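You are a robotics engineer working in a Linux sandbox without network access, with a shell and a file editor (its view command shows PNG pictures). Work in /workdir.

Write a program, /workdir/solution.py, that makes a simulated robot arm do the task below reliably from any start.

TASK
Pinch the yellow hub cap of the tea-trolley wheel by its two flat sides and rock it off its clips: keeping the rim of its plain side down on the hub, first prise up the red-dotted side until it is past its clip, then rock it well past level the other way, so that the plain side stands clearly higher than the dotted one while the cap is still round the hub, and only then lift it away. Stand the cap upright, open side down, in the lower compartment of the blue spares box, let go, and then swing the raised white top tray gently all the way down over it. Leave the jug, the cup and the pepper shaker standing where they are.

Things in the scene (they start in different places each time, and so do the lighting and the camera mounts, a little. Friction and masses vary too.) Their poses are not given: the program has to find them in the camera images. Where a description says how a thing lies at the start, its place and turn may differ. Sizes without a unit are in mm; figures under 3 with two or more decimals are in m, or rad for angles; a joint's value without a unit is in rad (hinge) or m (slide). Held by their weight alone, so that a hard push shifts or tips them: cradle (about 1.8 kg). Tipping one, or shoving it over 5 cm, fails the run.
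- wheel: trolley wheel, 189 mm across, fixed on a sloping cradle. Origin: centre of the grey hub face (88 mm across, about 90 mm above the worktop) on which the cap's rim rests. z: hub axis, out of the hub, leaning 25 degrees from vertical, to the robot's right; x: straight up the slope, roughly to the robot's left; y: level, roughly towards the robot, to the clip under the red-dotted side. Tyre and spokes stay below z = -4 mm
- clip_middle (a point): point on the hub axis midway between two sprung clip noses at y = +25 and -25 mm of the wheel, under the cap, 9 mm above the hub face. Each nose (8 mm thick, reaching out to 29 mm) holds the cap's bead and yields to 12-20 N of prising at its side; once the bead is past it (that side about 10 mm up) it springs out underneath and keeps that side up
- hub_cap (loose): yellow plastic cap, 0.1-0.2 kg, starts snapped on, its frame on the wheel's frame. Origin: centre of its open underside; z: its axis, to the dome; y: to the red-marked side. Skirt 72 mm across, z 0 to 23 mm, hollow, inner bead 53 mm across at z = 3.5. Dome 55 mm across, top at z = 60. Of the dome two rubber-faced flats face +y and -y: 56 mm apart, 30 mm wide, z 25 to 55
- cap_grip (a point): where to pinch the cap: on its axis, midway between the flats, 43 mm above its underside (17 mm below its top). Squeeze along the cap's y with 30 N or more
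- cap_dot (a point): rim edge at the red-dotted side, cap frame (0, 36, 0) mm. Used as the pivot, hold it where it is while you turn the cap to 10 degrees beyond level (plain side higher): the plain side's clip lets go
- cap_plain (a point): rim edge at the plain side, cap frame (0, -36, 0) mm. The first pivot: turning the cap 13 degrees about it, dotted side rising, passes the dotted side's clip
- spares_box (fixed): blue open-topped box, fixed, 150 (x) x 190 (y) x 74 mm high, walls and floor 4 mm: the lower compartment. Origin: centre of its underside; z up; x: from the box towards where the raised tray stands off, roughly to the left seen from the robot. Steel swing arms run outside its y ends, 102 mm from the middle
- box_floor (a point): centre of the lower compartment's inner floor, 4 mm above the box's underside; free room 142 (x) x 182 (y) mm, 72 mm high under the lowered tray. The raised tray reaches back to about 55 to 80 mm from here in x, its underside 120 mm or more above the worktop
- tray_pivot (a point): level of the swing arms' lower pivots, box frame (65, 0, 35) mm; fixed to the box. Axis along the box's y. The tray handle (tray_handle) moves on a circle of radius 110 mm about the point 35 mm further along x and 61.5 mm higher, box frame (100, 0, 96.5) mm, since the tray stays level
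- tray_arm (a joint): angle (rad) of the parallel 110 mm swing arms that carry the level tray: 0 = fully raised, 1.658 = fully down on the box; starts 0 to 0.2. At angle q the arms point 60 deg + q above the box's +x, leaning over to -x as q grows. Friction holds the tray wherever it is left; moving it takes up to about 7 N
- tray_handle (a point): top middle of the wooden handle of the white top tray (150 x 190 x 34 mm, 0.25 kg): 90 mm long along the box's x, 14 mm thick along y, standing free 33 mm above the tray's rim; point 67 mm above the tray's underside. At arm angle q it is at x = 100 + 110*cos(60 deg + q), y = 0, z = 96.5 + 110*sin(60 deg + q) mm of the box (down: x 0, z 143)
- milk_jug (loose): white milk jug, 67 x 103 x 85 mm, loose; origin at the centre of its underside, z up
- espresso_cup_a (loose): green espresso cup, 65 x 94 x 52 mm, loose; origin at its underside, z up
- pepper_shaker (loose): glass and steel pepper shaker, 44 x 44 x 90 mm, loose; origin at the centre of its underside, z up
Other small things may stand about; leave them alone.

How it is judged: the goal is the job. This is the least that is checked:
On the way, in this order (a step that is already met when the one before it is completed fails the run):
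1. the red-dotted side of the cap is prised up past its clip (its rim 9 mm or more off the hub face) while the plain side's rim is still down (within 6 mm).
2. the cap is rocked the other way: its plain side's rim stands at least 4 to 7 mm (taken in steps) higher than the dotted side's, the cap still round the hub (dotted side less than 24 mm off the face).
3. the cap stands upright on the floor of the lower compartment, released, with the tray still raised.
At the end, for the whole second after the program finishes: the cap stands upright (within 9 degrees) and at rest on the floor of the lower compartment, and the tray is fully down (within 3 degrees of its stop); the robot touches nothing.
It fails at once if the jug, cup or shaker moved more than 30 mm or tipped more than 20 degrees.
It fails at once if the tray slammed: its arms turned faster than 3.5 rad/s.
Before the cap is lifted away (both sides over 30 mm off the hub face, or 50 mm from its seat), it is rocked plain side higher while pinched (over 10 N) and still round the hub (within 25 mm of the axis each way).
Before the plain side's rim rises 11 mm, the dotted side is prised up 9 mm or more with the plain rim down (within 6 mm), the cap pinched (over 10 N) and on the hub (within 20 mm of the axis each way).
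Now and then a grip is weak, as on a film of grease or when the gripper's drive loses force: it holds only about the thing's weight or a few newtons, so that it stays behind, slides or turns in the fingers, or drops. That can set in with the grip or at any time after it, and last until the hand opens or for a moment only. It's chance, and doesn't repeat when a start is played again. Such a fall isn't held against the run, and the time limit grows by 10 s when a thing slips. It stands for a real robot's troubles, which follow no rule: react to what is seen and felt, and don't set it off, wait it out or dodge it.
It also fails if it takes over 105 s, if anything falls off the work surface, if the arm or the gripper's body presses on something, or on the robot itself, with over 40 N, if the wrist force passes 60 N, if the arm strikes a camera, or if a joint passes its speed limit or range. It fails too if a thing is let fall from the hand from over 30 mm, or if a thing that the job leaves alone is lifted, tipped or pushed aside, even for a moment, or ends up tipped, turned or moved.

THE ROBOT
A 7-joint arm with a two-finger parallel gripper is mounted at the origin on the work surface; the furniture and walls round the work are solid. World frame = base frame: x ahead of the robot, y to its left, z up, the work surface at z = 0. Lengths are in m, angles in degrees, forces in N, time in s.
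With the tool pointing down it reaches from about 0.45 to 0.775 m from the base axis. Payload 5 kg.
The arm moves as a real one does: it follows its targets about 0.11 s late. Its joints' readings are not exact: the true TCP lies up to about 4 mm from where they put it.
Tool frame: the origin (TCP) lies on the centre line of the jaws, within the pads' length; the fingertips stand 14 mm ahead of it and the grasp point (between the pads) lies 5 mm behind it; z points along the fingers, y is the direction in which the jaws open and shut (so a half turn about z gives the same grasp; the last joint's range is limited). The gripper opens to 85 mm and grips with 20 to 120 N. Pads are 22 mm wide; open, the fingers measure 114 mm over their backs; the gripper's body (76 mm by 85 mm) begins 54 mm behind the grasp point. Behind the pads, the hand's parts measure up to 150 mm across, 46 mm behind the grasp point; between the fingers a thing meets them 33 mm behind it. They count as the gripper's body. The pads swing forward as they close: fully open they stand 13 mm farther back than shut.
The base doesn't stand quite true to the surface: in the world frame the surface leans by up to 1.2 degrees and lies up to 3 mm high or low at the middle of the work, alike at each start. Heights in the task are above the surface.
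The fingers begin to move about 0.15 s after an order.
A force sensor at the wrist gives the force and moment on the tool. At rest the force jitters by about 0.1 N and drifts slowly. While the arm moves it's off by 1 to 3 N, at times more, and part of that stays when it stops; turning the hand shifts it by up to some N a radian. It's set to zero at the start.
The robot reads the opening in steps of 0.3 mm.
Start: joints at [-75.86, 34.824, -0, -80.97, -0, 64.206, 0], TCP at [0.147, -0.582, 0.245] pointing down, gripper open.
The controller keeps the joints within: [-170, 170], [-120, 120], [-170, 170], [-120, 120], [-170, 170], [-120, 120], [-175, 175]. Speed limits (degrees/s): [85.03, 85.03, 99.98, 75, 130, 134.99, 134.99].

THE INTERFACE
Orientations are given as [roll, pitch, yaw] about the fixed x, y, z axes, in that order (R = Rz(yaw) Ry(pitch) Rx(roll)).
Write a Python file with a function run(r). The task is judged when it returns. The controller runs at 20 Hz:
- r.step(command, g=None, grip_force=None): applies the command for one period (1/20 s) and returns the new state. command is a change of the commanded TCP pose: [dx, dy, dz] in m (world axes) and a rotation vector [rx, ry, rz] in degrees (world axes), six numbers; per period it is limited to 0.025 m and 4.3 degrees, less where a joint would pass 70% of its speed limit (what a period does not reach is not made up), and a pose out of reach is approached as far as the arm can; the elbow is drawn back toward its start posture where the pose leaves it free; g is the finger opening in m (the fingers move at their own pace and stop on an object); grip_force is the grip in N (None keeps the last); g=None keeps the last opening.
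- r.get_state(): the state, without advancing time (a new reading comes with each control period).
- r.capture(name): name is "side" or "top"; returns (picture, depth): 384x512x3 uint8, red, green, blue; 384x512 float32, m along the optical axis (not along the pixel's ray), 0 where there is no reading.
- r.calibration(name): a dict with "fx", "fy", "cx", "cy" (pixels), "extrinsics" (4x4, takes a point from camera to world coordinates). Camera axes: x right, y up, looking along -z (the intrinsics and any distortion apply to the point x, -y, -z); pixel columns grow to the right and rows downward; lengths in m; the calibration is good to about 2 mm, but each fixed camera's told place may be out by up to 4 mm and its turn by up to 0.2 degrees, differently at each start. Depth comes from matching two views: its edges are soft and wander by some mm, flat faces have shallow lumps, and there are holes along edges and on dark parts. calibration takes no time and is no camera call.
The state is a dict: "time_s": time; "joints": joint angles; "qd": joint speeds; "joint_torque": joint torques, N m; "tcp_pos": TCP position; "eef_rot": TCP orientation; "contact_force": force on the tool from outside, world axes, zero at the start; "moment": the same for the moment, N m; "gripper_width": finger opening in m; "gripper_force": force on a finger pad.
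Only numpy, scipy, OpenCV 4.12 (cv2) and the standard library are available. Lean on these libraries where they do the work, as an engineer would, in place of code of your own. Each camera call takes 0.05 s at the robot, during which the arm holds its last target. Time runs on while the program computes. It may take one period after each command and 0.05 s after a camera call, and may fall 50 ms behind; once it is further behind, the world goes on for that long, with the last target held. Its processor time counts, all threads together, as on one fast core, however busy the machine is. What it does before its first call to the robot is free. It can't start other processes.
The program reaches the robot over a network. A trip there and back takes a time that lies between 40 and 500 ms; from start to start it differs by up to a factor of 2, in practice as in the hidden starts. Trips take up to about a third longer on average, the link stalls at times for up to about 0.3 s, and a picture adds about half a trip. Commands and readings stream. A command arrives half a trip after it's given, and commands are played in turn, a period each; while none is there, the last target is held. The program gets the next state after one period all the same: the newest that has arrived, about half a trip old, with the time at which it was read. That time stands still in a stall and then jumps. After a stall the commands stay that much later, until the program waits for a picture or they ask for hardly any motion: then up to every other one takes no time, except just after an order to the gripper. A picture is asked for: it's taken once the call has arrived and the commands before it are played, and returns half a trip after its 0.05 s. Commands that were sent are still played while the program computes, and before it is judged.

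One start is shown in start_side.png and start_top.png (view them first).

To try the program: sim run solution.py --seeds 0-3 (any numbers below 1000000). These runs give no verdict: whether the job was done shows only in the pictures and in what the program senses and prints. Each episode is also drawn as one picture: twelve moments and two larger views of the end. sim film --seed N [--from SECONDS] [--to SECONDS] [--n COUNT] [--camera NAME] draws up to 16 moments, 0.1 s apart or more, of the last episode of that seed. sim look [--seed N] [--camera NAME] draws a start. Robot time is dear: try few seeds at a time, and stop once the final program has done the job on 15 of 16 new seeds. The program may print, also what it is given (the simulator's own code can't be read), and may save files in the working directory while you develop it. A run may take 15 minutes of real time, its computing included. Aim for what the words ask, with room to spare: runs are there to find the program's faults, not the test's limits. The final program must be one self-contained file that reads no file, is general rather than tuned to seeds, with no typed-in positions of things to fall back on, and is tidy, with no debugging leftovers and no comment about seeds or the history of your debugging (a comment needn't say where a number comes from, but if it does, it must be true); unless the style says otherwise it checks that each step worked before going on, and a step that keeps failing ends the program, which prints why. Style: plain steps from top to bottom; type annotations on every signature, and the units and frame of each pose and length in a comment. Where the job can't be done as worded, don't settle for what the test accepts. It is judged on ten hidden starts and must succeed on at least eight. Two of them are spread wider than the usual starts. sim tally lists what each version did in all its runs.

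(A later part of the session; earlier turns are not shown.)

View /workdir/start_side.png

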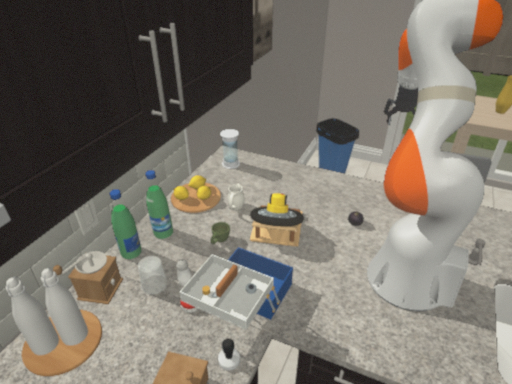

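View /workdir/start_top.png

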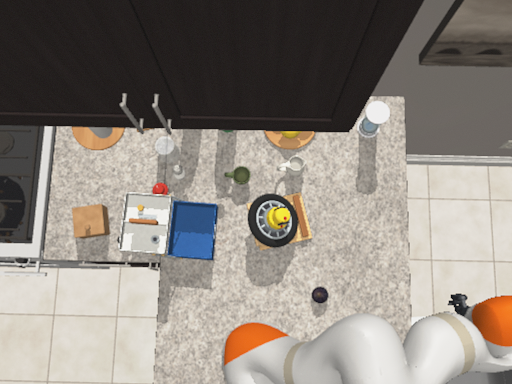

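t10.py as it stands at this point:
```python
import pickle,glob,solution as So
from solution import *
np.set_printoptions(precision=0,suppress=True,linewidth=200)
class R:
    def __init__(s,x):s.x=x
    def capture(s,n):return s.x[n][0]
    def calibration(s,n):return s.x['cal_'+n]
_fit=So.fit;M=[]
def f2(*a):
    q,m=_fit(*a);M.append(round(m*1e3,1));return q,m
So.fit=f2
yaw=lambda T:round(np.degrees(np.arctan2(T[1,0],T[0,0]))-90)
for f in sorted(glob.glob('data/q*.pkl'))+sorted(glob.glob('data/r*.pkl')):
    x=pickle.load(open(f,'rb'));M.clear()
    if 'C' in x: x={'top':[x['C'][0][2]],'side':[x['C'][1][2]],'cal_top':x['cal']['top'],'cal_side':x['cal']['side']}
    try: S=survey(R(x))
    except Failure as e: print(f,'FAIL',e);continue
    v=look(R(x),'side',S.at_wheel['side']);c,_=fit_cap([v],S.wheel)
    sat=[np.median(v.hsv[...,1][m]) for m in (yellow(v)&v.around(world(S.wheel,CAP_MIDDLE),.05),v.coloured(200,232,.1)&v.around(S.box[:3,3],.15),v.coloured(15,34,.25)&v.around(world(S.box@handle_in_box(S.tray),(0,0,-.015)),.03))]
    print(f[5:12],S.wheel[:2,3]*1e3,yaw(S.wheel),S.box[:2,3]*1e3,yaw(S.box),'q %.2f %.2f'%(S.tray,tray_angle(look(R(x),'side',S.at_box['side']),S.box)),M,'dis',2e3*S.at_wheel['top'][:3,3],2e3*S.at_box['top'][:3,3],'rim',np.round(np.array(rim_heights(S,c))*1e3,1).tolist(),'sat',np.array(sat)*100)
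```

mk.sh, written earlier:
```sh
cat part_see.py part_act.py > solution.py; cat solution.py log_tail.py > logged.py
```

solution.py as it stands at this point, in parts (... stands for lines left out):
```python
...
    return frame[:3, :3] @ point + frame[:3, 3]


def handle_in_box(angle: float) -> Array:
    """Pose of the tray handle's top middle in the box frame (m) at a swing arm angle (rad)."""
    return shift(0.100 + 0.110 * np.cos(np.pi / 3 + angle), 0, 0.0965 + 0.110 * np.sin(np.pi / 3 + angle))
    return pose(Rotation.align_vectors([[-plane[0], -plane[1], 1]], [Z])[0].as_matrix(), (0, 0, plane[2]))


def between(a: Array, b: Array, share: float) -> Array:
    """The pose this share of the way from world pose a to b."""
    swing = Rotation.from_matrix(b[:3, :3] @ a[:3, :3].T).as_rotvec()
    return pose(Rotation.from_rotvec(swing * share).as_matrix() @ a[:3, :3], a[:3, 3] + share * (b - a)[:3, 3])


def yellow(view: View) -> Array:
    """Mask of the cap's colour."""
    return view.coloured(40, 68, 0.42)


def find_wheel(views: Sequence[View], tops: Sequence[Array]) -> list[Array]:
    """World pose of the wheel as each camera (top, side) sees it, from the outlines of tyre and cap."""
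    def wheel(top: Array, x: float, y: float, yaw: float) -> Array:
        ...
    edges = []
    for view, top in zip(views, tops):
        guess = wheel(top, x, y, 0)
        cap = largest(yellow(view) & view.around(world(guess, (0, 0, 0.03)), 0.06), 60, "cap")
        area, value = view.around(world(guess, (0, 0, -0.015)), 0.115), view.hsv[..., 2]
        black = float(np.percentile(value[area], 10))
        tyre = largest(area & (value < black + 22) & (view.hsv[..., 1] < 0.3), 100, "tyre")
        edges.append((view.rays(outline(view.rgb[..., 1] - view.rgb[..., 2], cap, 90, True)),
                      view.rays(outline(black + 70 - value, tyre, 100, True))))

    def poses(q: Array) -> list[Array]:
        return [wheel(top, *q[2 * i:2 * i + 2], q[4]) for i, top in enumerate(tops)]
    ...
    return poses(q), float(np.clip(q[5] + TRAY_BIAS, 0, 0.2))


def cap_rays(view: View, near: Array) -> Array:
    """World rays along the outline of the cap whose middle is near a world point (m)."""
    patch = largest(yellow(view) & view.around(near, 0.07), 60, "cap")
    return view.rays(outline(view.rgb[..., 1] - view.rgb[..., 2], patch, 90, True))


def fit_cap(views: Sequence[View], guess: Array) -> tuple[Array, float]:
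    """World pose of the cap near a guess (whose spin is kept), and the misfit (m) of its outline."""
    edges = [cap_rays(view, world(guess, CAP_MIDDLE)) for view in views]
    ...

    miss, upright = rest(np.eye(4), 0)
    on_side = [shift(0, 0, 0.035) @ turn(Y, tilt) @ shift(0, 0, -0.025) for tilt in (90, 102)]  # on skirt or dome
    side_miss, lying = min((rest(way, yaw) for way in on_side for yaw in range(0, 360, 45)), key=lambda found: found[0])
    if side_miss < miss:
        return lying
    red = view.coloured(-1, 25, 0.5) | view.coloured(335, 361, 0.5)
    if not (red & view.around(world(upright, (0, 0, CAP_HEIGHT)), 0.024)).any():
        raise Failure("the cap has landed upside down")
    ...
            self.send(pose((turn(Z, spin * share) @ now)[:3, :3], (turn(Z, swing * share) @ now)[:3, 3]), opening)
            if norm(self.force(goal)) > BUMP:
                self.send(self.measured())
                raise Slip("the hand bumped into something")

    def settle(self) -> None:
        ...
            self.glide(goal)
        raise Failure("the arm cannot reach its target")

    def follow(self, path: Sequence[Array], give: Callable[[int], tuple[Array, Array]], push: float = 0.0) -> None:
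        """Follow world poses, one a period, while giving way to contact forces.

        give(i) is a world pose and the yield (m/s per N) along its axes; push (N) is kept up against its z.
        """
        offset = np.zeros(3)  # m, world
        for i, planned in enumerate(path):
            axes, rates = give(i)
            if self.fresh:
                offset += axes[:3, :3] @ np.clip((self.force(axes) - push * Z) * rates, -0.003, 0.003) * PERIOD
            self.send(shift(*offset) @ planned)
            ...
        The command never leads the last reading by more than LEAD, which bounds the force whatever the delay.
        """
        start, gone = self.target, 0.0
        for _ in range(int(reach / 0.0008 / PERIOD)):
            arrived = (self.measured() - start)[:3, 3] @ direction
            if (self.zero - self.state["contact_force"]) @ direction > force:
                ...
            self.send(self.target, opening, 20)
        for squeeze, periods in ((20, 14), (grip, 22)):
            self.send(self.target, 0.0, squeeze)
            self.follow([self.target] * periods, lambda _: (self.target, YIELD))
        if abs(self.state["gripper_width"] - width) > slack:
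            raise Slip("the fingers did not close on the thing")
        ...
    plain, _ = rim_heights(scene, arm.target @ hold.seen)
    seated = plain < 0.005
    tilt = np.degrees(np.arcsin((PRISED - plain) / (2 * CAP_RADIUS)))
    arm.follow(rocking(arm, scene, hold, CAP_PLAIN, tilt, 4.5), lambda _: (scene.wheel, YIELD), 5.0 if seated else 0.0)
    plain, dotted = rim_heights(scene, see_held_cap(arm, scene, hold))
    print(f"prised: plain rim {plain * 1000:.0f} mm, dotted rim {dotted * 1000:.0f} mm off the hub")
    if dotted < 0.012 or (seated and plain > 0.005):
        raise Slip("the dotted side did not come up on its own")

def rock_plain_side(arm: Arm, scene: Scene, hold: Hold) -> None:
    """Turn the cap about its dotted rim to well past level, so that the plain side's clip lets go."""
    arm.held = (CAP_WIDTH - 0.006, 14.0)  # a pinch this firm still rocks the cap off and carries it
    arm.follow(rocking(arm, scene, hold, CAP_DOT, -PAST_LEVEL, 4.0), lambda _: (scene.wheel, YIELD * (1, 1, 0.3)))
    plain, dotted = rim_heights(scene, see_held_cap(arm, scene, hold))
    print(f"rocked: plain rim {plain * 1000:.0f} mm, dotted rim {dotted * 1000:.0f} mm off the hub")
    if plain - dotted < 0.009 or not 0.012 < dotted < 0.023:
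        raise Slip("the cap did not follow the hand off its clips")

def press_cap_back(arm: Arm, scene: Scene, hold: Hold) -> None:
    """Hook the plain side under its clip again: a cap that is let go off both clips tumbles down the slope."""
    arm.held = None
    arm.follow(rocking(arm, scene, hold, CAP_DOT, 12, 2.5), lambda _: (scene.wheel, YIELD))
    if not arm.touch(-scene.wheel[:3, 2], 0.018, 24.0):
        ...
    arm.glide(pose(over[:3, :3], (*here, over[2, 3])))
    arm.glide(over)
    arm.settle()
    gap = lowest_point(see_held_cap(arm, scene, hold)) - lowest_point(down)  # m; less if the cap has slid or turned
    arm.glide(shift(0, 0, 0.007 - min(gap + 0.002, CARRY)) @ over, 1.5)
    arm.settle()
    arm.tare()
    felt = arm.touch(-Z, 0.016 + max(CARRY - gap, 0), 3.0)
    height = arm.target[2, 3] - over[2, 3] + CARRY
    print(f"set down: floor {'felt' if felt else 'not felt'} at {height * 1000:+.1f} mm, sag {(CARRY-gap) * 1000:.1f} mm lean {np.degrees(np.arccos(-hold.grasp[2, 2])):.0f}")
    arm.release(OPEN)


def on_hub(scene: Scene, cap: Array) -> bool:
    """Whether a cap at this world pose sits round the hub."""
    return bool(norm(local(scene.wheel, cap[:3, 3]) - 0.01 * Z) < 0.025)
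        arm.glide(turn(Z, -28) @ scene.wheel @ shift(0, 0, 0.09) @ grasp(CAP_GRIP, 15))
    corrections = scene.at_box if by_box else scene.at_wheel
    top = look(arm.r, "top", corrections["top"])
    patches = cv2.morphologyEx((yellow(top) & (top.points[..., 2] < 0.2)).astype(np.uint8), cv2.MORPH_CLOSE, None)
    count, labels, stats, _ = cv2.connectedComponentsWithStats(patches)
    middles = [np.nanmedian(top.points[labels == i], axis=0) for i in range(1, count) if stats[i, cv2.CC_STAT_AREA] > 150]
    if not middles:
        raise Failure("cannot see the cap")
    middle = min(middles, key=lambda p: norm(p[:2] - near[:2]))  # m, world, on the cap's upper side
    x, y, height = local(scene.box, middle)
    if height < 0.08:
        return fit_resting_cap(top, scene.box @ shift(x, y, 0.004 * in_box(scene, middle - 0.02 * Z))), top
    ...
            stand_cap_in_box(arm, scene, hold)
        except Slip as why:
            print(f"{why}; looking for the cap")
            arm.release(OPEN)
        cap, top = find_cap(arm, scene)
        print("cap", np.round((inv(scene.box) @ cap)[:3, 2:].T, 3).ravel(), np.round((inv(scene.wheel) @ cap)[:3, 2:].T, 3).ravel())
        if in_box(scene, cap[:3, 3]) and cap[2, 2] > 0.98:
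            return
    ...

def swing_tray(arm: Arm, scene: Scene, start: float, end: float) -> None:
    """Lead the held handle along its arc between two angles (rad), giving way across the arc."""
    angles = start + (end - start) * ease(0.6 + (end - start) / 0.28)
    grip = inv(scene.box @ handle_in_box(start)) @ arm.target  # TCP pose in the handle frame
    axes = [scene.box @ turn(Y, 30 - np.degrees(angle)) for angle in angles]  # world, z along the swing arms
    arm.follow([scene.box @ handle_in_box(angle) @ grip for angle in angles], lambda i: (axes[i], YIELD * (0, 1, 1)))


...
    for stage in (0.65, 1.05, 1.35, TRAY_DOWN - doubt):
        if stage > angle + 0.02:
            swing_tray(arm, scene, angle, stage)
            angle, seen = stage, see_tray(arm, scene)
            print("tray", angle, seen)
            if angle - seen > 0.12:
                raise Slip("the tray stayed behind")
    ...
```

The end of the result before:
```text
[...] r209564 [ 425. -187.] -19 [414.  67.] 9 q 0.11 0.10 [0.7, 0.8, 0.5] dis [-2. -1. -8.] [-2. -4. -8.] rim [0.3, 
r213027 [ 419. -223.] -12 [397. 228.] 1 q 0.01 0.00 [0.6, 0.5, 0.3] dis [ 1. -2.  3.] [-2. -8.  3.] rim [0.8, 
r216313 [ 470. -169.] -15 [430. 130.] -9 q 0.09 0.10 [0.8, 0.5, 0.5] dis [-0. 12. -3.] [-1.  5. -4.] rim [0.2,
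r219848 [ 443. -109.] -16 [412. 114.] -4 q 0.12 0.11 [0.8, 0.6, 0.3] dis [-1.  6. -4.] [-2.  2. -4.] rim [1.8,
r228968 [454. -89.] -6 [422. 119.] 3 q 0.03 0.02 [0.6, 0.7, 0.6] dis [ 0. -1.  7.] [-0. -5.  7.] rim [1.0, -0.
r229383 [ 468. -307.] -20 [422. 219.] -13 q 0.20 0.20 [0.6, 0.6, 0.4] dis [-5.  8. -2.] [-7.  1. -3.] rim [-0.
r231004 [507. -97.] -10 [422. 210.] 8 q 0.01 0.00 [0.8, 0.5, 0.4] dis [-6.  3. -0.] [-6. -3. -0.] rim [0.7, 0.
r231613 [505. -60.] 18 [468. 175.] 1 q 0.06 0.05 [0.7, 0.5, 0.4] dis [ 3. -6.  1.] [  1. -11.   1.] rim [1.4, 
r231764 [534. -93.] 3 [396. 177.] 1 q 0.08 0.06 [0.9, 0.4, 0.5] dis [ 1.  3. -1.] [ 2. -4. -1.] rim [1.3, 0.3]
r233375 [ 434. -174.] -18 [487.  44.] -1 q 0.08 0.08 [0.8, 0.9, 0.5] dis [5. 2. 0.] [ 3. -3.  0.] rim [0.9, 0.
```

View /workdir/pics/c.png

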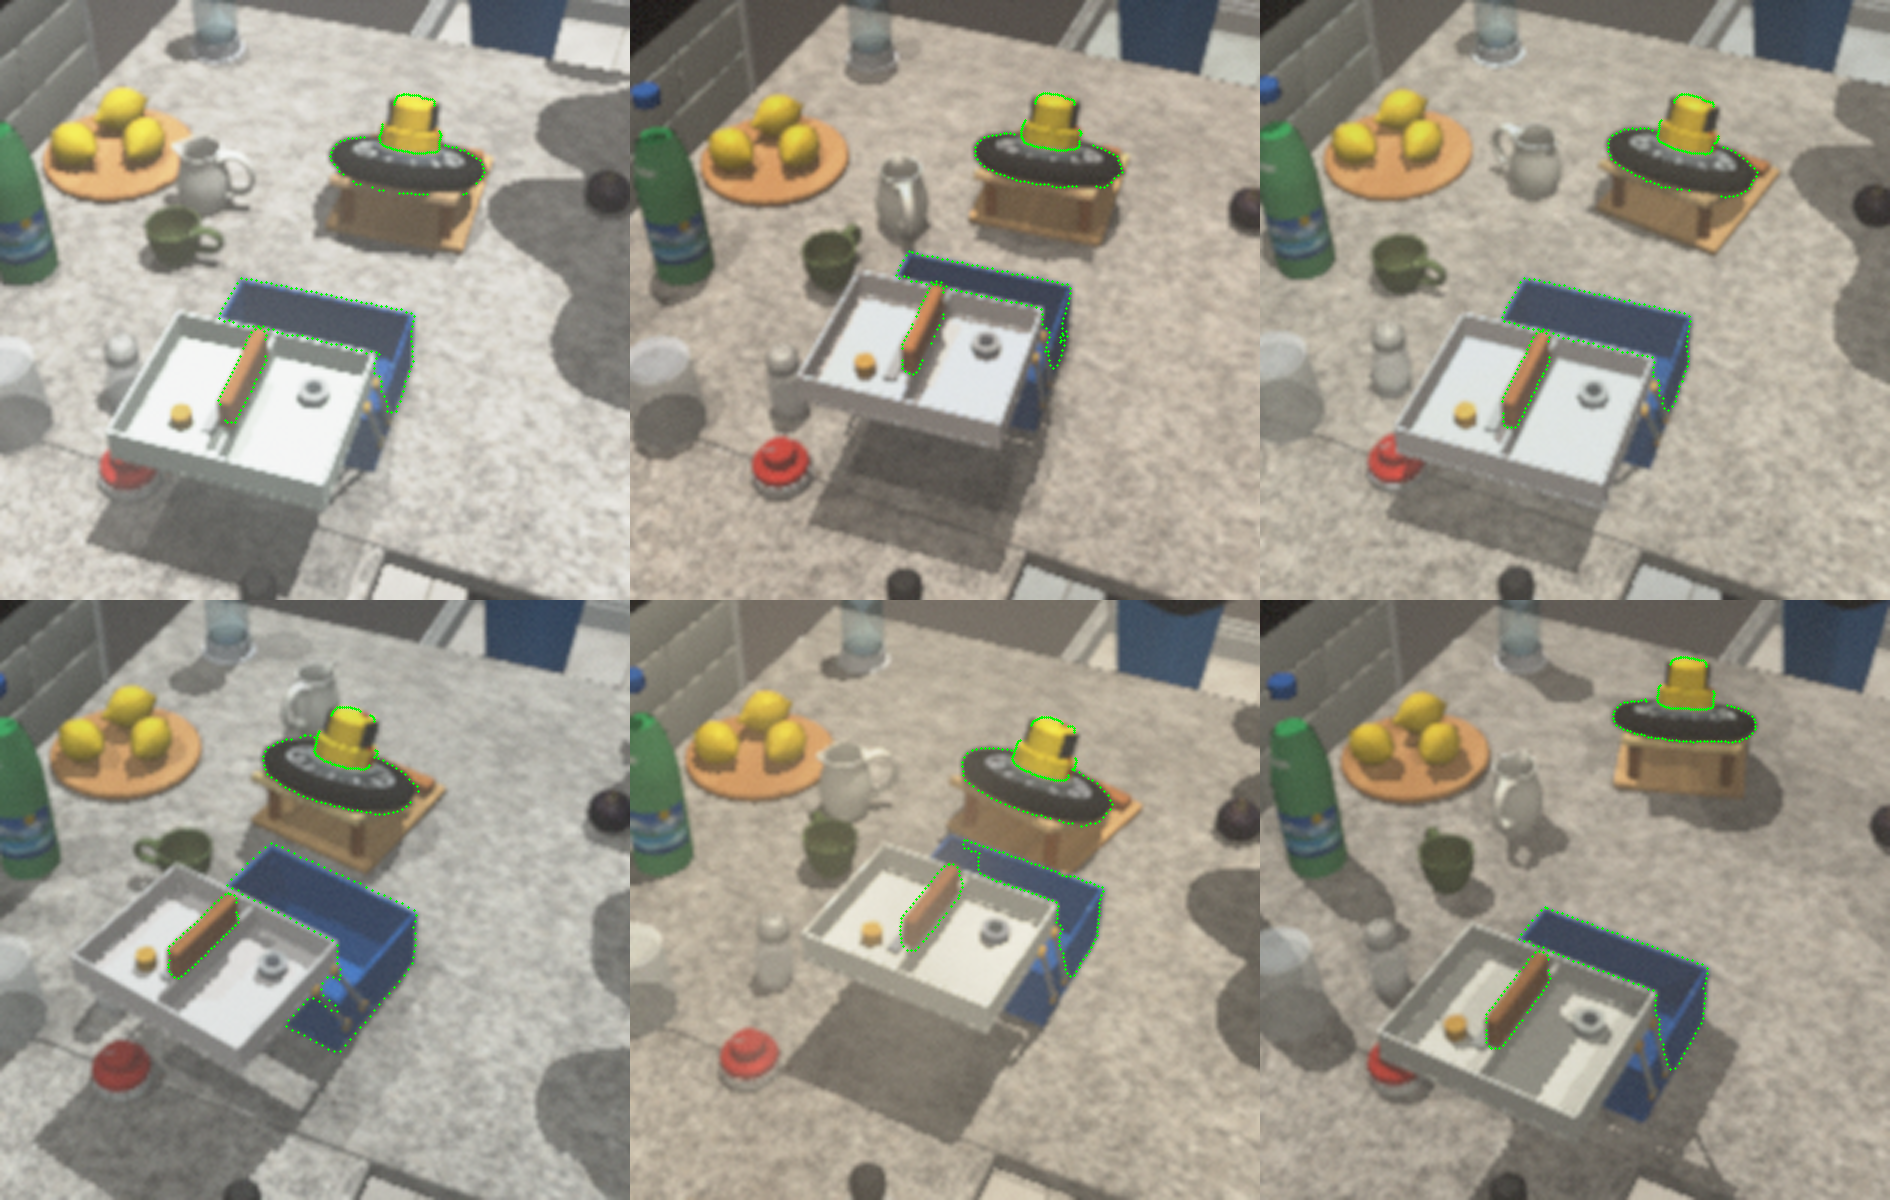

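```bash
cd /workdir; python3 - <<'E'
def rep(s,a,b):
    assert a in s,a
    return s.replace(a,b)
s=open('part_see.py').read()
s=rep(s,"coloured(40, 68, 0.42)","coloured(40, 68, 0.38)")
s=rep(s,'''    patch = largest(yellow(view) & view.around(near, 0.07), 60, "cap")
''','''    behind = cv2.erode((norm(view.points - near, axis=-1) > 0.09).astype(np.uint8), None) > 0
    patch = largest(yellow(view) & view.around(near, 0.07) & ~behind, 60, "cap")
''')
s=rep(s,'''        cap = largest(yellow(view) & view.around(world(guess, (0, 0, 0.03)), 0.06), 60, "cap")
''','')
s=rep(s,'''        edges.append((view.rays(outline(view.rgb[..., 1] - view.rgb[..., 2], cap, 90, True)),
                      view.rays(outline(black + 70 - value, tyre, 100, True))))
''','''        edges.append((cap_rays(view, world(guess, CAP_MIDDLE)), view.rays(outline(black + 70 - value, tyre, 100, True))))
''')
a=s.index('def cap_rays');b=s.index('def fit_cap(');blk=s[a:b];s=s[:a]+s[b:];s=rep(s,'def find_wheel',blk+'def find_wheel')
a=s.index('def between');b=s.index('def yellow');blk=s[a:b];s=s[:a]+s[b:];s=rep(s,'def handle_in_box',blk+'def handle_in_box')
s=rep(s,'''    side_miss, lying = min((rest(way, yaw) for way in on_side for yaw in range(0, 360, 45)), key=lambda found: found[0])
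    if side_miss < miss:
        return lying
''','''    side_misses, lying = zip(*(rest(way, yaw) for way in on_side for yaw in range(0, 360, 45)))
    if min(side_misses) < miss:
        return lying[np.argmin(side_misses)]
''')
open('part_see.py','w').write(s)
s=open('part_act.py').read()
s=rep(s,'''                raise Slip("the hand bumped into something")''','''                raise Failure("the hand bumped into something")''')
s=rep(s,'''give: Callable[[int], tuple[Array, Array]], push: float = 0.0)''','''frames: Array, rates: Array, push: float = 0.0)''')
s=rep(s,'''        give(i) is a world pose and the yield (m/s per N) along its axes; push (N) is kept up against its z.
''','''        The rates (m/s per N) apply along the axes of frames (a world pose, or one a period); push (N) is kept up
        against their z.
''')
s=rep(s,'''        for i, planned in enumerate(path):
            axes, rates = give(i)
''','''        for planned, axes in zip(path, np.broadcast_to(frames, (len(path), 4, 4))):
''')
s=rep(s,"lambda _: (self.target, YIELD)","self.target, YIELD")
s=rep(s,"lambda _: (scene.wheel, YIELD * (1, 1, 0.3))","scene.wheel, YIELD * (1, 1, 0.3)")
s=rep(s,"lambda _: (scene.wheel, YIELD)","scene.wheel, YIELD")
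s=rep(s,"lambda i: (axes[i], YIELD * (0, 1, 1))","np.array(axes), YIELD * (0, 1, 1)")
s=rep(s,"reach / 0.0008 / PERIOD","reach / 0.0005 / PERIOD")
s=rep(s,"(end - start) / 0.28","(end - start) / 0.25")
s=rep(s,"if dotted < 0.012 or (seated and plain > 0.005)","if dotted < 0.0115 or (seated and plain > 0.0055)")
s=rep(s,"not 0.012 < dotted < 0.023","not 0.011 < dotted < 0.022")
s=rep(s,'''    gap = lowest_point(see_held_cap(arm, scene, hold)) - lowest_point(down)  # m; less if the cap has slid or turned
    arm.glide(shift(0, 0, 0.007 - min(gap + 0.002, CARRY)) @ over, 1.5)
''','''    try:  # m, world z: how far the cap has slid or turned down in the fingers, beyond the cameras' doubt
        sag = max(CARRY + lowest_point(down) - lowest_point(see_held_cap(arm, scene, hold)) - 0.002, 0)
    except Slip:
        sag = 0.015  # the fingers still hold something: feel for the floor from higher up
    arm.glide(shift(0, 0, 0.007 + sag - CARRY) @ over, 1.5)
''')
a=s.index('    felt = arm.touch(-Z');b=s.index('    arm.release(OPEN)\n\n\ndef on_hub')
s=s[:a]+'''    felt = arm.touch(-Z, 0.017 + sag, 3.0)
    print("the cap is on the box floor" if felt else "the box floor was not felt at its height")
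'''+s[b:]
a=s.index('    patches = cv2.morph');b=s.index('    x, y, height = local')
s=s[:a]+'''    low = (top.points[..., 2] < 0.2) & (norm(top.points[..., :2], axis=-1) < 0.7)
    count, labels, stats, _ = cv2.connectedComponentsWithStats(
        cv2.morphologyEx((yellow(top) & low).astype(np.uint8), cv2.MORPH_CLOSE, None))
    patches = [labels == i for i in range(1, count) if stats[i, cv2.CC_STAT_AREA] > 150]
    if not patches:
        raise Failure("cannot see the cap")
    purest = patches[np.argmax([np.median(top.hsv[patch][:, 1]) for patch in patches])]
    middle = np.nanmedian(top.points[purest], axis=0)  # m, world, on the cap's upper side
'''+s[b:]
import re
s=re.sub(r' *print\("(cap|tray)", .*\n','',s)
s=rep(s,'''            angle, seen = stage, see_tray(arm, scene)
            if angle - seen > 0.12:''','''            angle = stage
            if see_tray(arm, scene) < angle - 0.12:''')
open('part_act.py','w').write(s)
E
sh mk.sh; python3 t10.py | grep -c "sat"; awk 'length>120{print FILENAME": "FNR}' solution.py; cat solution.py | sed -n '1,60p;395,900p'
```

```text
38
solution.py: 274
"""Rock the hub cap off the trolley wheel, stand it in the spares box and close the tray.

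Poses are 4x4 matrices that take a point from the named frame to the world (= robot base) frame.
Lengths are in m, forces in N, moments in N m, times in s, angles in degrees unless marked rad.
"""
from dataclasses import dataclass
from typing import Any, Callable, Sequence

import cv2
import numpy as np
from scipy.optimize import least_squares
from scipy.spatial.transform import Rotation

Array = np.ndarray
Shape = Callable[[Array], Array]  # points (m, the thing's frame) -> signed distance to it (m)
X, Y, Z = np.eye(3)
inv = np.linalg.inv
norm = np.linalg.norm

HUB_HEIGHT = 0.089  # m, hub face above the worktop
HUB_LEAN = 25.0  # degrees from vertical
CAP_RADIUS = 0.036  # m, skirt
CAP_HEIGHT = 0.060  # m, cap frame z
TRAY_DOWN = 1.658  # rad, swing arm angle at the stop
CAP_WIDTH = 0.056  # m, across the flats
CAP_PLAIN = (0, -CAP_RADIUS, 0)  # m, cap frame
CAP_DOT = (0, CAP_RADIUS, 0)  # m, cap frame
CAP_MIDDLE = (0, 0, 0.03)  # m, cap frame
CAP_GRIP = 0.045  # m, cap frame z: 2 mm over the middle of the grip keeps the fingertips off the skirt
HANDLE_WIDTH = 0.014  # m
HANDLE_GRIP = -0.003  # m, handle frame z: the fingertips stay above the tray's rim

PRISED = 0.017  # m, wheel frame z: where the dotted rim is brought (13.7 degrees of tilt)
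PAST_LEVEL = 11.0  # degrees, plain side higher
CARRY = 0.140  # m, underside of the carried cap over the box floor: clears the tyre
CLEAR = 0.240  # m, world z of a TCP that clears everything on the worktop
OPEN, HANDLE_OPEN = 0.085, 0.045  # m, finger openings
EMPTY = 0.040  # m, a finger opening below this means that the cap is gone
CAP_SQUEEZE, HANDLE_SQUEEZE = 50.0, 30.0  # N
PERIOD = 0.05  # s
YIELD = np.array([1e-4, 1e-4, 5e-5])  # m/s per N along x, y, z: slow enough for a stiff arm half a second late
LEAD = 0.0007  # m
BUMP, JAM = 20.0, 35.0  # N, forces that end a free and a guided move
TRAY_BIAS = 0.015  # rad, by which the outlines make the raised tray's angle read low
TRIES = 5
EDGE_BIAS = 0.0012  # m, how far inside a thing its colour outline lies


class Failure(Exception):
    """A step that did not work; the text says why."""


class Slip(Failure):
    """A step that did not work but may be tried again after a fresh look."""


# ---------------------------------------------------------------- poses and shapes

def pose(rot: Array, pos: Sequence[float]) -> Array:
    """Pose from a rotation matrix and a position (m, parent frame)."""


@dataclass
class Scene:
    """What the first pictures showed."""
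    worktop: Array  # world pose
    wheel: Array  # world pose
    box: Array  # world pose
    tray: float  # rad, swing arm angle
    overhead: Array  # m, world: points of the furniture at wrist height
    at_wheel: dict[str, Array]  # per camera, the world correction that makes it agree on the wheel
    at_box: dict[str, Array]  # the same for the box


def survey(r: Any) -> Scene:
    """Find worktop, wheel, box and tray; the two cameras' placing errors are averaged."""
    names, trouble = ("top", "side"), None
    for _ in range(TRIES):
        views = [look(r, name, np.eye(4)) for name in names]
        tops = [find_worktop(view) for view in views]
        try:
            wheels, (boxes, tray) = find_wheel(views, tops), find_box(views, tops)
        except Failure as why:
            trouble = why
            continue
        wheel, box = between(*wheels, 0.5), between(*boxes, 0.5)
        return Scene(between(*tops, 0.5), wheel, box, tray, find_overhead(views),
                     {name: wheel @ inv(seen) for name, seen in zip(names, wheels)},
                     {name: box @ inv(seen) for name, seen in zip(names, boxes)})
    raise trouble


def room(shape: Shape, tool: Array, points: Array) -> float:
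    """Gap (m) between a part of the arm at a world TCP pose and world points, a few stray ones ignored."""
    return float(np.partition(np.r_[shape(local(tool, points)), np.ones(5)], 4)[4])


def wrist_reach(tool: Array) -> float:
    """Distance (m) from the shoulder to the wrist at a world TCP pose."""
    return float(norm(world(tool, (0, 0, -0.2855)) - (0, 0, 0.36)))


def wrist_room(scene: Scene, tool: Array) -> float:
    """How far (m) the wrist is from the furniture and from the ends of its reach at a world TCP pose."""
    return min(room(WRIST, tool, scene.overhead), wrist_reach(tool) - 0.41, 0.80 - wrist_reach(tool))


def clear_grasp(scene: Scene, height: float, frames: Sequence[Array]) -> Array:
    """The least leaning grasp that leaves the wrist room while the thing passes these world poses."""
    grasps = [grasp(height, lean) for lean in range(0, 26, 5)]
    gaps = [min(0.015, *(wrist_room(scene, frame @ hold) for frame in frames)) for hold in grasps]
    if max(gaps) < -0.015:
        raise Failure("there is no room for the wrist")
    return grasps[np.argmax(gaps)]


# ---------------------------------------------------------------- moving and feeling

class Arm:
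    """The robot, driven by absolute world poses of the TCP."""

    def __init__(self, r: Any) -> None:
        self.r = r
        self.state = r.get_state()
        self.target = self.measured()  # world pose last commanded
        self.zero = np.zeros(3)  # N, world: the force reading that counts as no contact
        self.fresh = True  # whether the last period brought a new reading
        self.held: tuple[float, float] | None = None  # least finger opening (m) and pad force (N) of a sound grip

    def measured(self) -> Array:
        """World pose of the TCP by the newest reading."""
        return pose(Rotation.from_euler("xyz", self.state["eef_rot"], degrees=True).as_matrix(), self.state["tcp_pos"])

    def force(self, frame: Array) -> Array:
        """Contact force (N) along the axes of a world pose."""
        return frame[:3, :3].T @ (self.state["contact_force"] - self.zero)

    def tare(self) -> None:
        """Count the present force as no contact."""
        self.zero = np.array(self.state["contact_force"])

    def send(self, target: Array, opening: float | None = None, grip: float | None = None) -> None:
        """Command a world pose, and perhaps a finger opening (m) and grip (N), for one period."""
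        swing = Rotation.from_matrix(target[:3, :3] @ self.target[:3, :3].T).as_rotvec(degrees=True)
        before = self.state["time_s"]
        self.state = self.r.step(np.r_[(target - self.target)[:3, 3], swing], opening, grip)
        self.target, self.fresh = target, self.state["time_s"] > before
        if self.held and (self.state["gripper_width"] < self.held[0] or self.state["gripper_force"] < self.held[1]):
            self.held = None
            raise Slip("the grip gave way")

    def glide(self, goal: Array, seconds: float = 0.0, opening: float | None = None) -> None:
        """Move smoothly through free space to a world pose, swinging round the base rather than past it."""
        start = self.target
        swing = np.degrees(np.arctan2(goal[1, 3], goal[0, 3]) - np.arctan2(start[1, 3], start[0, 3]))
        spin = heading(goal) - heading(start)  # never the way round that passes the last joint's limit
        rest = pose((turn(Z, -spin) @ goal)[:3, :3], (turn(Z, -swing) @ goal)[:3, 3])
        tilt = np.degrees(Rotation.from_matrix(rest[:3, :3] @ start[:3, :3].T).magnitude())
        seconds = max(seconds, 0.3 + max(norm((goal - start)[:3, 3]) / 0.22, abs(spin - swing) / 45, tilt / 25),
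                      abs(swing) / 28)
        for share in ease(seconds):
            now = between(start, rest, share)
            self.send(pose((turn(Z, spin * share) @ now)[:3, :3], (turn(Z, swing * share) @ now)[:3, 3]), opening)
            if norm(self.force(goal)) > BUMP:
                self.send(self.measured())
                raise Failure("the hand bumped into something")

    def settle(self) -> None:
        """Wait until the free arm has come to its target; make up any motion that was cut short."""
        goal = self.target
        for _ in range(2):
            for _ in range(30):
                self.send(goal)
                error = self.measured() - goal
                if norm(error[:3, 3]) < 0.0002 and norm(error[:3, :3]) < 0.005:
                    return
            self.target = self.measured()
            self.glide(goal)
        raise Failure("the arm cannot reach its target")

    def follow(self, path: Sequence[Array], frames: Array, rates: Array, push: float = 0.0) -> None:
        """Follow world poses, one a period, while giving way to contact forces.

        The rates (m/s per N) apply along the axes of frames (a world pose, or one a period); push (N) is kept up
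        against their z.
        """
        offset = np.zeros(3)  # m, world
        for planned, axes in zip(path, np.broadcast_to(frames, (len(path), 4, 4))):
            if self.fresh:
                offset += axes[:3, :3] @ np.clip((self.force(axes) - push * Z) * rates, -0.003, 0.003) * PERIOD
            self.send(shift(*offset) @ planned)
            if norm(self.force(axes)) > JAM:
                self.send(self.measured())
                raise Slip("the motion jammed")

    def touch(self, direction: Array, reach: float, force: float) -> bool:
        """Creep along a world direction for up to reach (m) until this force (N) resists; True if it did.

        The command never leads the last reading by more than LEAD, which bounds the force whatever the delay.
        """
        start, gone = self.target, 0.0
        for _ in range(int(reach / 0.0005 / PERIOD)):
            arrived = (self.measured() - start)[:3, 3] @ direction
            if (self.zero - self.state["contact_force"]) @ direction > force:
                self.send(shift(*direction * arrived) @ start)
                return True
            if arrived > reach:
                break
            gone = np.clip(arrived + LEAD, gone, gone + 0.003 * PERIOD)
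            self.send(shift(*direction * gone) @ start)
        return False

    def pinch(self, width: float, grip: float, slack: float) -> None:
        """Close on a thing this wide (m, give or take slack), centring the hand on it by feel; grip in N."""
        self.settle()
        self.tare()
        opening = width + 0.020
        while opening > width - 0.008 and self.state["gripper_force"] < 3:
            side = self.force(self.target)[1]
            if abs(side) > 1.5:  # one finger has touched: the gap left at the other tells the offset
                offset = np.sign(side) * max(self.state["gripper_width"] - width + 0.0005, 0) / 2
                self.glide(self.target @ shift(0, offset, 0), 0.4, opening + 0.002)
                break
            opening -= 0.008 * PERIOD
            self.send(self.target, opening, 20)
        for squeeze, periods in ((20, 14), (grip, 22)):
            self.send(self.target, 0.0, squeeze)
            self.follow([self.target] * periods, self.target, YIELD)
        if abs(self.state["gripper_width"] - width) > slack:
            raise Slip("the fingers did not close on the thing")
        if self.state["gripper_force"] < 0.6 * grip:
            raise Slip("the grip is weak")
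        self.held = (width - slack, 0.4 * grip)

    def release(self, opening: float) -> None:
        """Open the fingers to this width (m) and wait until they are there."""
        self.held = None
        for _ in range(50):
            self.send(self.target, opening)
            if self.state["gripper_width"] > opening - 0.004:
                self.tare()
                return
        raise Failure("the gripper does not open")

    def rise(self, height: float) -> None:
        """Move straight up until the TCP is at this height (m, world)."""
        if self.target[2, 3] < height:
            self.glide(shift(0, 0, height - self.target[2, 3]) @ self.target)


def heading(tool: Array) -> float:
    """Yaw (degrees, world) of a TCP pose that points downward, taken from its jaw direction."""
    return float(np.degrees(np.arctan2(tool[0, 1], -tool[1, 1])))


def ease(seconds: float) -> Array:
    """Shares from 0 to 1, one a period, that start and end gently."""
    count = int(np.ceil(seconds / PERIOD))
    return 0.5 - 0.5 * np.cos(np.pi * np.arange(1, count + 1) / count)


# ---------------------------------------------------------------- the cap

@dataclass
class Hold:
    """How the cap sits in the hand."""
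    grasp: Array  # TCP pose in the cap frame, as the arm has it
    seen: Array  # cap pose in the tool frame, as the cameras have it


def rim_heights(scene: Scene, cap: Array) -> tuple[float, float]:
    """Heights (m, wheel frame) of the plain and the dotted rim of a cap at a world pose."""
    on_wheel = inv(scene.wheel) @ cap
    return world(on_wheel, CAP_PLAIN)[2], world(on_wheel, CAP_DOT)[2]


def see_held_cap(arm: Arm, scene: Scene, hold: Hold) -> Array:
    """World pose of the held cap by the side camera."""
    try:
        cap, miss = fit_cap([look(arm.r, "side", scene.at_wheel["side"])], arm.target @ hold.seen)
    except Failure as why:
        raise Slip("the cap is not in the hand") from why
    if miss > 0.002:
        raise Slip("the cap is not where the hand should have it")
    return cap


def pinch_cap_on_hub(arm: Arm, scene: Scene, cap: Array) -> Hold:
    """Come in low from the downhill side and pinch the flats of the cap (world pose)."""
    beside, above = cap @ shift(-0.05, 0, 0.035), cap @ shift(0, 0, 0.026)
    prised = scene.wheel @ turn(X, 14, CAP_PLAIN)
    grip = clear_grasp(scene, CAP_GRIP, [beside, above, prised, prised @ turn(X, -14 - PAST_LEVEL, CAP_DOT)])
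    arm.glide(beside @ grip, opening=OPEN)
    arm.glide(above @ grip)
    arm.settle()
    arm.glide(cap @ grip, 0.8)
    arm.pinch(CAP_WIDTH, CAP_SQUEEZE, 0.006)
    return Hold(grip, inv(arm.target) @ cap)


def rocking(arm: Arm, scene: Scene, hold: Hold, rim: Sequence[float], tilt: float, seconds: float) -> list[Array]:
    """World TCP poses that turn the cap about a rim point (m, cap frame) to a tilt about the wheel's x."""
    pivot = arm.target @ inv(hold.grasp) @ shift(*rim)
    goal = pose((scene.wheel @ turn(X, tilt))[:3, :3], pivot[:3, 3])
    return [between(pivot, goal, share) @ inv(pivot) @ arm.target for share in ease(seconds)]


def prise_dotted_side(arm: Arm, scene: Scene, hold: Hold) -> None:
    """Turn the cap about its plain rim, pressed onto the hub, until the dotted side is past its clip."""
    plain, _ = rim_heights(scene, arm.target @ hold.seen)
    seated = plain < 0.005
    tilt = np.degrees(np.arcsin((PRISED - plain) / (2 * CAP_RADIUS)))
    arm.follow(rocking(arm, scene, hold, CAP_PLAIN, tilt, 4.5), scene.wheel, YIELD, 5.0 if seated else 0.0)
    plain, dotted = rim_heights(scene, see_held_cap(arm, scene, hold))
    print(f"prised: plain rim {plain * 1000:.0f} mm, dotted rim {dotted * 1000:.0f} mm off the hub")
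    if dotted < 0.0115 or (seated and plain > 0.0055):
        raise Slip("the dotted side did not come up on its own")


def rock_plain_side(arm: Arm, scene: Scene, hold: Hold) -> None:
    """Turn the cap about its dotted rim to well past level, so that the plain side's clip lets go."""
    arm.held = (CAP_WIDTH - 0.006, 14.0)  # a pinch this firm still rocks the cap off and carries it
    arm.follow(rocking(arm, scene, hold, CAP_DOT, -PAST_LEVEL, 4.0), scene.wheel, YIELD * (1, 1, 0.3))
    plain, dotted = rim_heights(scene, see_held_cap(arm, scene, hold))
    print(f"rocked: plain rim {plain * 1000:.0f} mm, dotted rim {dotted * 1000:.0f} mm off the hub")
    if plain - dotted < 0.009 or not 0.011 < dotted < 0.022:
        raise Slip("the cap did not follow the hand off its clips")


def press_cap_back(arm: Arm, scene: Scene, hold: Hold) -> None:
    """Hook the plain side under its clip again: a cap that is let go off both clips tumbles down the slope."""
    arm.held = None
    arm.follow(rocking(arm, scene, hold, CAP_DOT, 12, 2.5), scene.wheel, YIELD)
    if not arm.touch(-scene.wheel[:3, 2], 0.018, 24.0):
        print("the hub was not felt under the cap")


def take_cap_off_hub(arm: Arm, scene: Scene, cap: Array) -> Hold:
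    """Pinch, prise, rock and lift the cap (world pose)."""
    hold = pinch_cap_on_hub(arm, scene, cap)
    prise_dotted_side(arm, scene, hold)
    try:
        rock_plain_side(arm, scene, hold)
    except Slip:
        if arm.state["gripper_width"] > EMPTY:
            press_cap_back(arm, scene, hold)
        raise
    arm.held = (EMPTY, 0.0)  # from here on the box is the best place to set a slipping cap down
    arm.glide(shift(*0.022 * scene.wheel[:3, 2]) @ arm.target, 0.9)
    return hold


def set_down_pose(scene: Scene, grip: Array) -> Array:
    """World pose in which a cap held by this grasp meets the box floor, clear of the raised tray.

    The hand leans by 45 degrees at most; a cap held more steeply is stood on its rim and tips upright when let go.
    """
    lean = np.degrees(np.arccos(-grip[2, 2]))
    tipped = turn(Y, max(lean - 45, 0), (CAP_RADIUS, 0, 0))
    spot = scene.box @ shift(-0.010, 0, 0.004)
    cramped = np.clip((0.455 - wrist_reach(spot @ tipped @ grip)) / 0.035, 0, 1)  # near the base, keep outward
    return spot @ shift(0, -0.02 * cramped, 0) @ turn(Z, min(lean, 15) * cramped) @ tipped


def lowest_point(cap: Array) -> float:
    """World height (m) of the lowest point of the rim of a cap at this world pose."""
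    return cap[2, 3] - CAP_RADIUS * norm(cap[:2, 2])


def stand_cap_in_box(arm: Arm, scene: Scene, hold: Hold) -> None:
    """Carry the held cap over the box, lower it until the floor is felt, and let go."""
    down = set_down_pose(scene, hold.grasp)
    over = shift(0, 0, CARRY) @ down @ hold.grasp
    here = arm.target[:2, 3]
    here = here * np.clip(norm(here), 0.45, 0.50) / norm(here)  # m, world: in reach and clear of the cupboard
    arm.glide(pose(over[:3, :3], (*here, over[2, 3])))
    arm.glide(over)
    arm.settle()
    try:  # m, world z: how far the cap has slid or turned down in the fingers, beyond the cameras' doubt
        sag = max(CARRY + lowest_point(down) - lowest_point(see_held_cap(arm, scene, hold)) - 0.002, 0)
    except Slip:
        sag = 0.015  # the fingers still hold something: feel for the floor from higher up
    arm.glide(shift(0, 0, 0.007 + sag - CARRY) @ over, 1.5)
    arm.settle()
    arm.tare()
    felt = arm.touch(-Z, 0.017 + sag, 3.0)
    print("the cap is on the box floor" if felt else "the box floor was not felt at its height")
    arm.release(OPEN)


def on_hub(scene: Scene, cap: Array) -> bool:
    """Whether a cap at this world pose sits round the hub."""
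    return bool(norm(local(scene.wheel, cap[:3, 3]) - 0.01 * Z) < 0.025)


def in_box(scene: Scene, point: Array) -> bool:
    """Whether a world point (m) lies inside the box."""
    return bool(BOX(local(scene.box, point)) < 0)


def find_cap(arm: Arm, scene: Scene) -> tuple[Array, View]:
    """Move the arm out of the top camera's way and find the cap: its world pose and the top view of it."""
    near = arm.target[:3, 3]  # m, world: where the cap was last held
    by_box = norm(local(scene.box, near)[:2]) < 0.1
    if by_box:
        arm.rise(CLEAR)
        arm.glide(turn(Z, 15) @ scene.box @ shift(0.14, 0.02, CLEAR) @ grasp(0, 0))
    elif norm(local(scene.wheel, near) - CAP_GRIP * Z) < 0.04:
        arm.glide(shift(*0.026 * scene.wheel[:3, 2]) @ arm.target)
        arm.glide(turn(Z, -28) @ arm.target)
    else:
        arm.rise(CLEAR - 0.04)
        arm.glide(turn(Z, -28) @ scene.wheel @ shift(0, 0, 0.09) @ grasp(CAP_GRIP, 15))
    corrections = scene.at_box if by_box else scene.at_wheel
    top = look(arm.r, "top", corrections["top"])
    low = (top.points[..., 2] < 0.2) & (norm(top.points[..., :2], axis=-1) < 0.7)
    count, labels, stats, _ = cv2.connectedComponentsWithStats(
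        cv2.morphologyEx((yellow(top) & low).astype(np.uint8), cv2.MORPH_CLOSE, None))
    patches = [labels == i for i in range(1, count) if stats[i, cv2.CC_STAT_AREA] > 150]
    if not patches:
        raise Failure("cannot see the cap")
    purest = patches[np.argmax([np.median(top.hsv[patch][:, 1]) for patch in patches])]
    middle = np.nanmedian(top.points[purest], axis=0)  # m, world, on the cap's upper side
    x, y, height = local(scene.box, middle)
    if height < 0.08:
        return fit_resting_cap(top, scene.box @ shift(x, y, 0.004 * in_box(scene, middle - 0.02 * Z))), top
    guess = pose(scene.wheel[:3, :3], middle) @ shift(0, 0, -0.045)
    cap, miss = fit_cap([top, look(arm.r, "side", corrections["side"])], guess)
    if miss > 0.002:
        raise Failure("the cap has come to rest where its pose cannot be made out")
    seated = on_hub(scene, cap) and max(rim_heights(scene, cap)) < 0.004
    return scene.wheel if seated else cap, top


def pick_up_fallen_cap(arm: Arm, scene: Scene, cap: Array, top: View) -> Hold:
    """Pinch and lift a cap (world pose) that is off the hub, by a grasp that touches nothing else."""
    if cap[2, 2] > 0.7:
        options = [(cap @ turn(Z, spin), grasp(CAP_GRIP, lean))
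                   for lean in (0, 20) for spin in (0, 30, -30, 60, 90, 120)]
    else:
        options = [(cap, grasp(0.035, lean) @ turn(Z, flip)) for lean in (70, 80, 90) for flip in (0, 180)]
    p = top.points[top.around(cap[:3, 3], 0.3)]  # m, world
    p = p[(local(scene.worktop, p)[:, 2] > 0.018) & (p[:, 2] < 0.3)]
    p = p[(cap_shape(local(cap, p)) > 0.014) & (hand_shape(local(arm.target, p)) > 0.04)]
    rim = [(x, y, 0.074) for s in np.linspace(-1, 1, 80) for side in (-1, 1)
           for x, y in ((0.073 * side, 0.093 * s), (0.073 * s, 0.093 * side))]  # m, box frame: too thin for the depth
    things = np.r_[p, [world(scene.box, point) for point in rim]]  # m, world
    for at, grip in options:
        tool = at @ grip
        stops = [tool, tool @ shift(0, 0, -0.05), set_down_pose(scene, grip) @ grip]
        gaps = [room(hand_shape, stop, things) for stop in stops[:2]] + [wrist_room(scene, stop) for stop in stops]
        if min(gaps) > 0 and -135 < heading(tool) < 50:
            break
    else:
        raise Failure("there is no room to pick up the fallen cap")
    arm.rise(CLEAR)
    arm.glide(pose(tool[:3, :3], (*stops[1][:2, 3], max(CLEAR - 0.03, stops[1][2, 3]))))
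    arm.settle()
    arm.glide(stops[1])
    arm.glide(tool, 1.2)
    arm.pinch(CAP_WIDTH, CAP_SQUEEZE, 0.013)  # the pads may meet the dome's round sides or the flats' corners
    hold = Hold(grip, inv(arm.target) @ at)
    arm.held = (EMPTY, 0.0)
    arm.rise(CLEAR - 0.04)
    return hold


def stow_cap(arm: Arm, scene: Scene) -> None:
    """Get the cap from the hub into the box, going back for it whenever it slips."""
    cap, top = scene.wheel, None
    for _ in range(TRIES):
        try:
            hold = take_cap_off_hub(arm, scene, cap) if on_hub(scene, cap) else pick_up_fallen_cap(arm, scene, cap, top)
            stand_cap_in_box(arm, scene, hold)
        except Slip as why:
            print(f"{why}; looking for the cap")
            arm.release(OPEN)
        cap, top = find_cap(arm, scene)
        if in_box(scene, cap[:3, 3]) and cap[2, 2] > 0.98:
            return
    raise Failure("the cap keeps slipping")


# ---------------------------------------------------------------- the tray

def handle_poses(scene: Scene, angle: float) -> tuple[Array, Array]:
    """World poses of the TCP just over and on the handle at a swing arm angle (rad)."""
    handle = scene.box @ handle_in_box(angle)
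    above = handle @ shift(0, 0, 0.036)
    grip = clear_grasp(scene, HANDLE_GRIP, [above, scene.box @ handle_in_box(max(angle, 0.6))])
    return above @ grip, handle @ grip


def see_tray(arm: Arm, scene: Scene) -> float:
    """Swing arm angle (rad) by the side camera."""
    return tray_angle(look(arm.r, "side", scene.at_box["side"]), scene.box)


def swing_tray(arm: Arm, scene: Scene, start: float, end: float) -> None:
    """Lead the held handle along its arc between two angles (rad), giving way across the arc."""
    angles = start + (end - start) * ease(0.6 + (end - start) / 0.25)
    grip = inv(scene.box @ handle_in_box(start)) @ arm.target  # TCP pose in the handle frame
    axes = [scene.box @ turn(Y, 30 - np.degrees(angle)) for angle in angles]  # world, z along the swing arms
    arm.follow([scene.box @ handle_in_box(angle) @ grip for angle in angles], np.array(axes), YIELD * (0, 1, 1))


def lower_tray(arm: Arm, scene: Scene, angle: float, doubt: float) -> None:
    """Pinch the handle at this angle (rad, give or take doubt), swing it down in stages and press it onto its stop."""
    above, on = handle_poses(scene, angle)
    arm.rise(above[2, 3])
    arm.glide(above, opening=HANDLE_OPEN)
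    arm.settle()
    arm.glide(on, 0.8)
    arm.pinch(HANDLE_WIDTH, HANDLE_SQUEEZE, 0.005)
    # Each stage drops less than the room over the handle, so a tray left behind is seen before it is struck.
    for stage in (0.65, 1.05, 1.35, TRAY_DOWN - doubt):
        if stage > angle + 0.02:
            swing_tray(arm, scene, angle, stage)
            angle = stage
            if see_tray(arm, scene) < angle - 0.12:
                raise Slip("the tray stayed behind")
    down = -(scene.box @ turn(Y, 30 - np.degrees(TRAY_DOWN)))[:3, 0]  # world, along the arc at its end
    if not arm.touch(down, 0.110 * (TRAY_DOWN - angle + doubt) + 0.003, 13.0):
        raise Slip("the tray's stop was not felt")


def close_tray(arm: Arm, scene: Scene) -> None:
    """Swing the tray all the way down, taking hold again whenever the handle slips."""
    angle, doubt = scene.tray, 0.07  # rad
    for _ in range(TRIES):
        try:
            lower_tray(arm, scene, angle, doubt)
            on_stop = True
        except Slip as why:
            print(f"{why}; looking at the tray")
            on_stop = False
        arm.release(HANDLE_OPEN)
        arm.rise(arm.target[2, 3] + 0.04)
        angle, doubt = min(see_tray(arm, scene), TRAY_DOWN), 0.10
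        if on_stop and angle > TRAY_DOWN - 0.1:
            return
    raise Failure("the tray does not come down")


def run(r: Any) -> None:
    """Do the job, or stop and say why not."""
    arm = Arm(r)
    try:
        scene = survey(r)
        stow_cap(arm, scene)
        close_tray(arm, scene)
        print("done: the cap stands in the box and the tray is down")
    except Failure as why:
        print(f"stopped: {why}")
```

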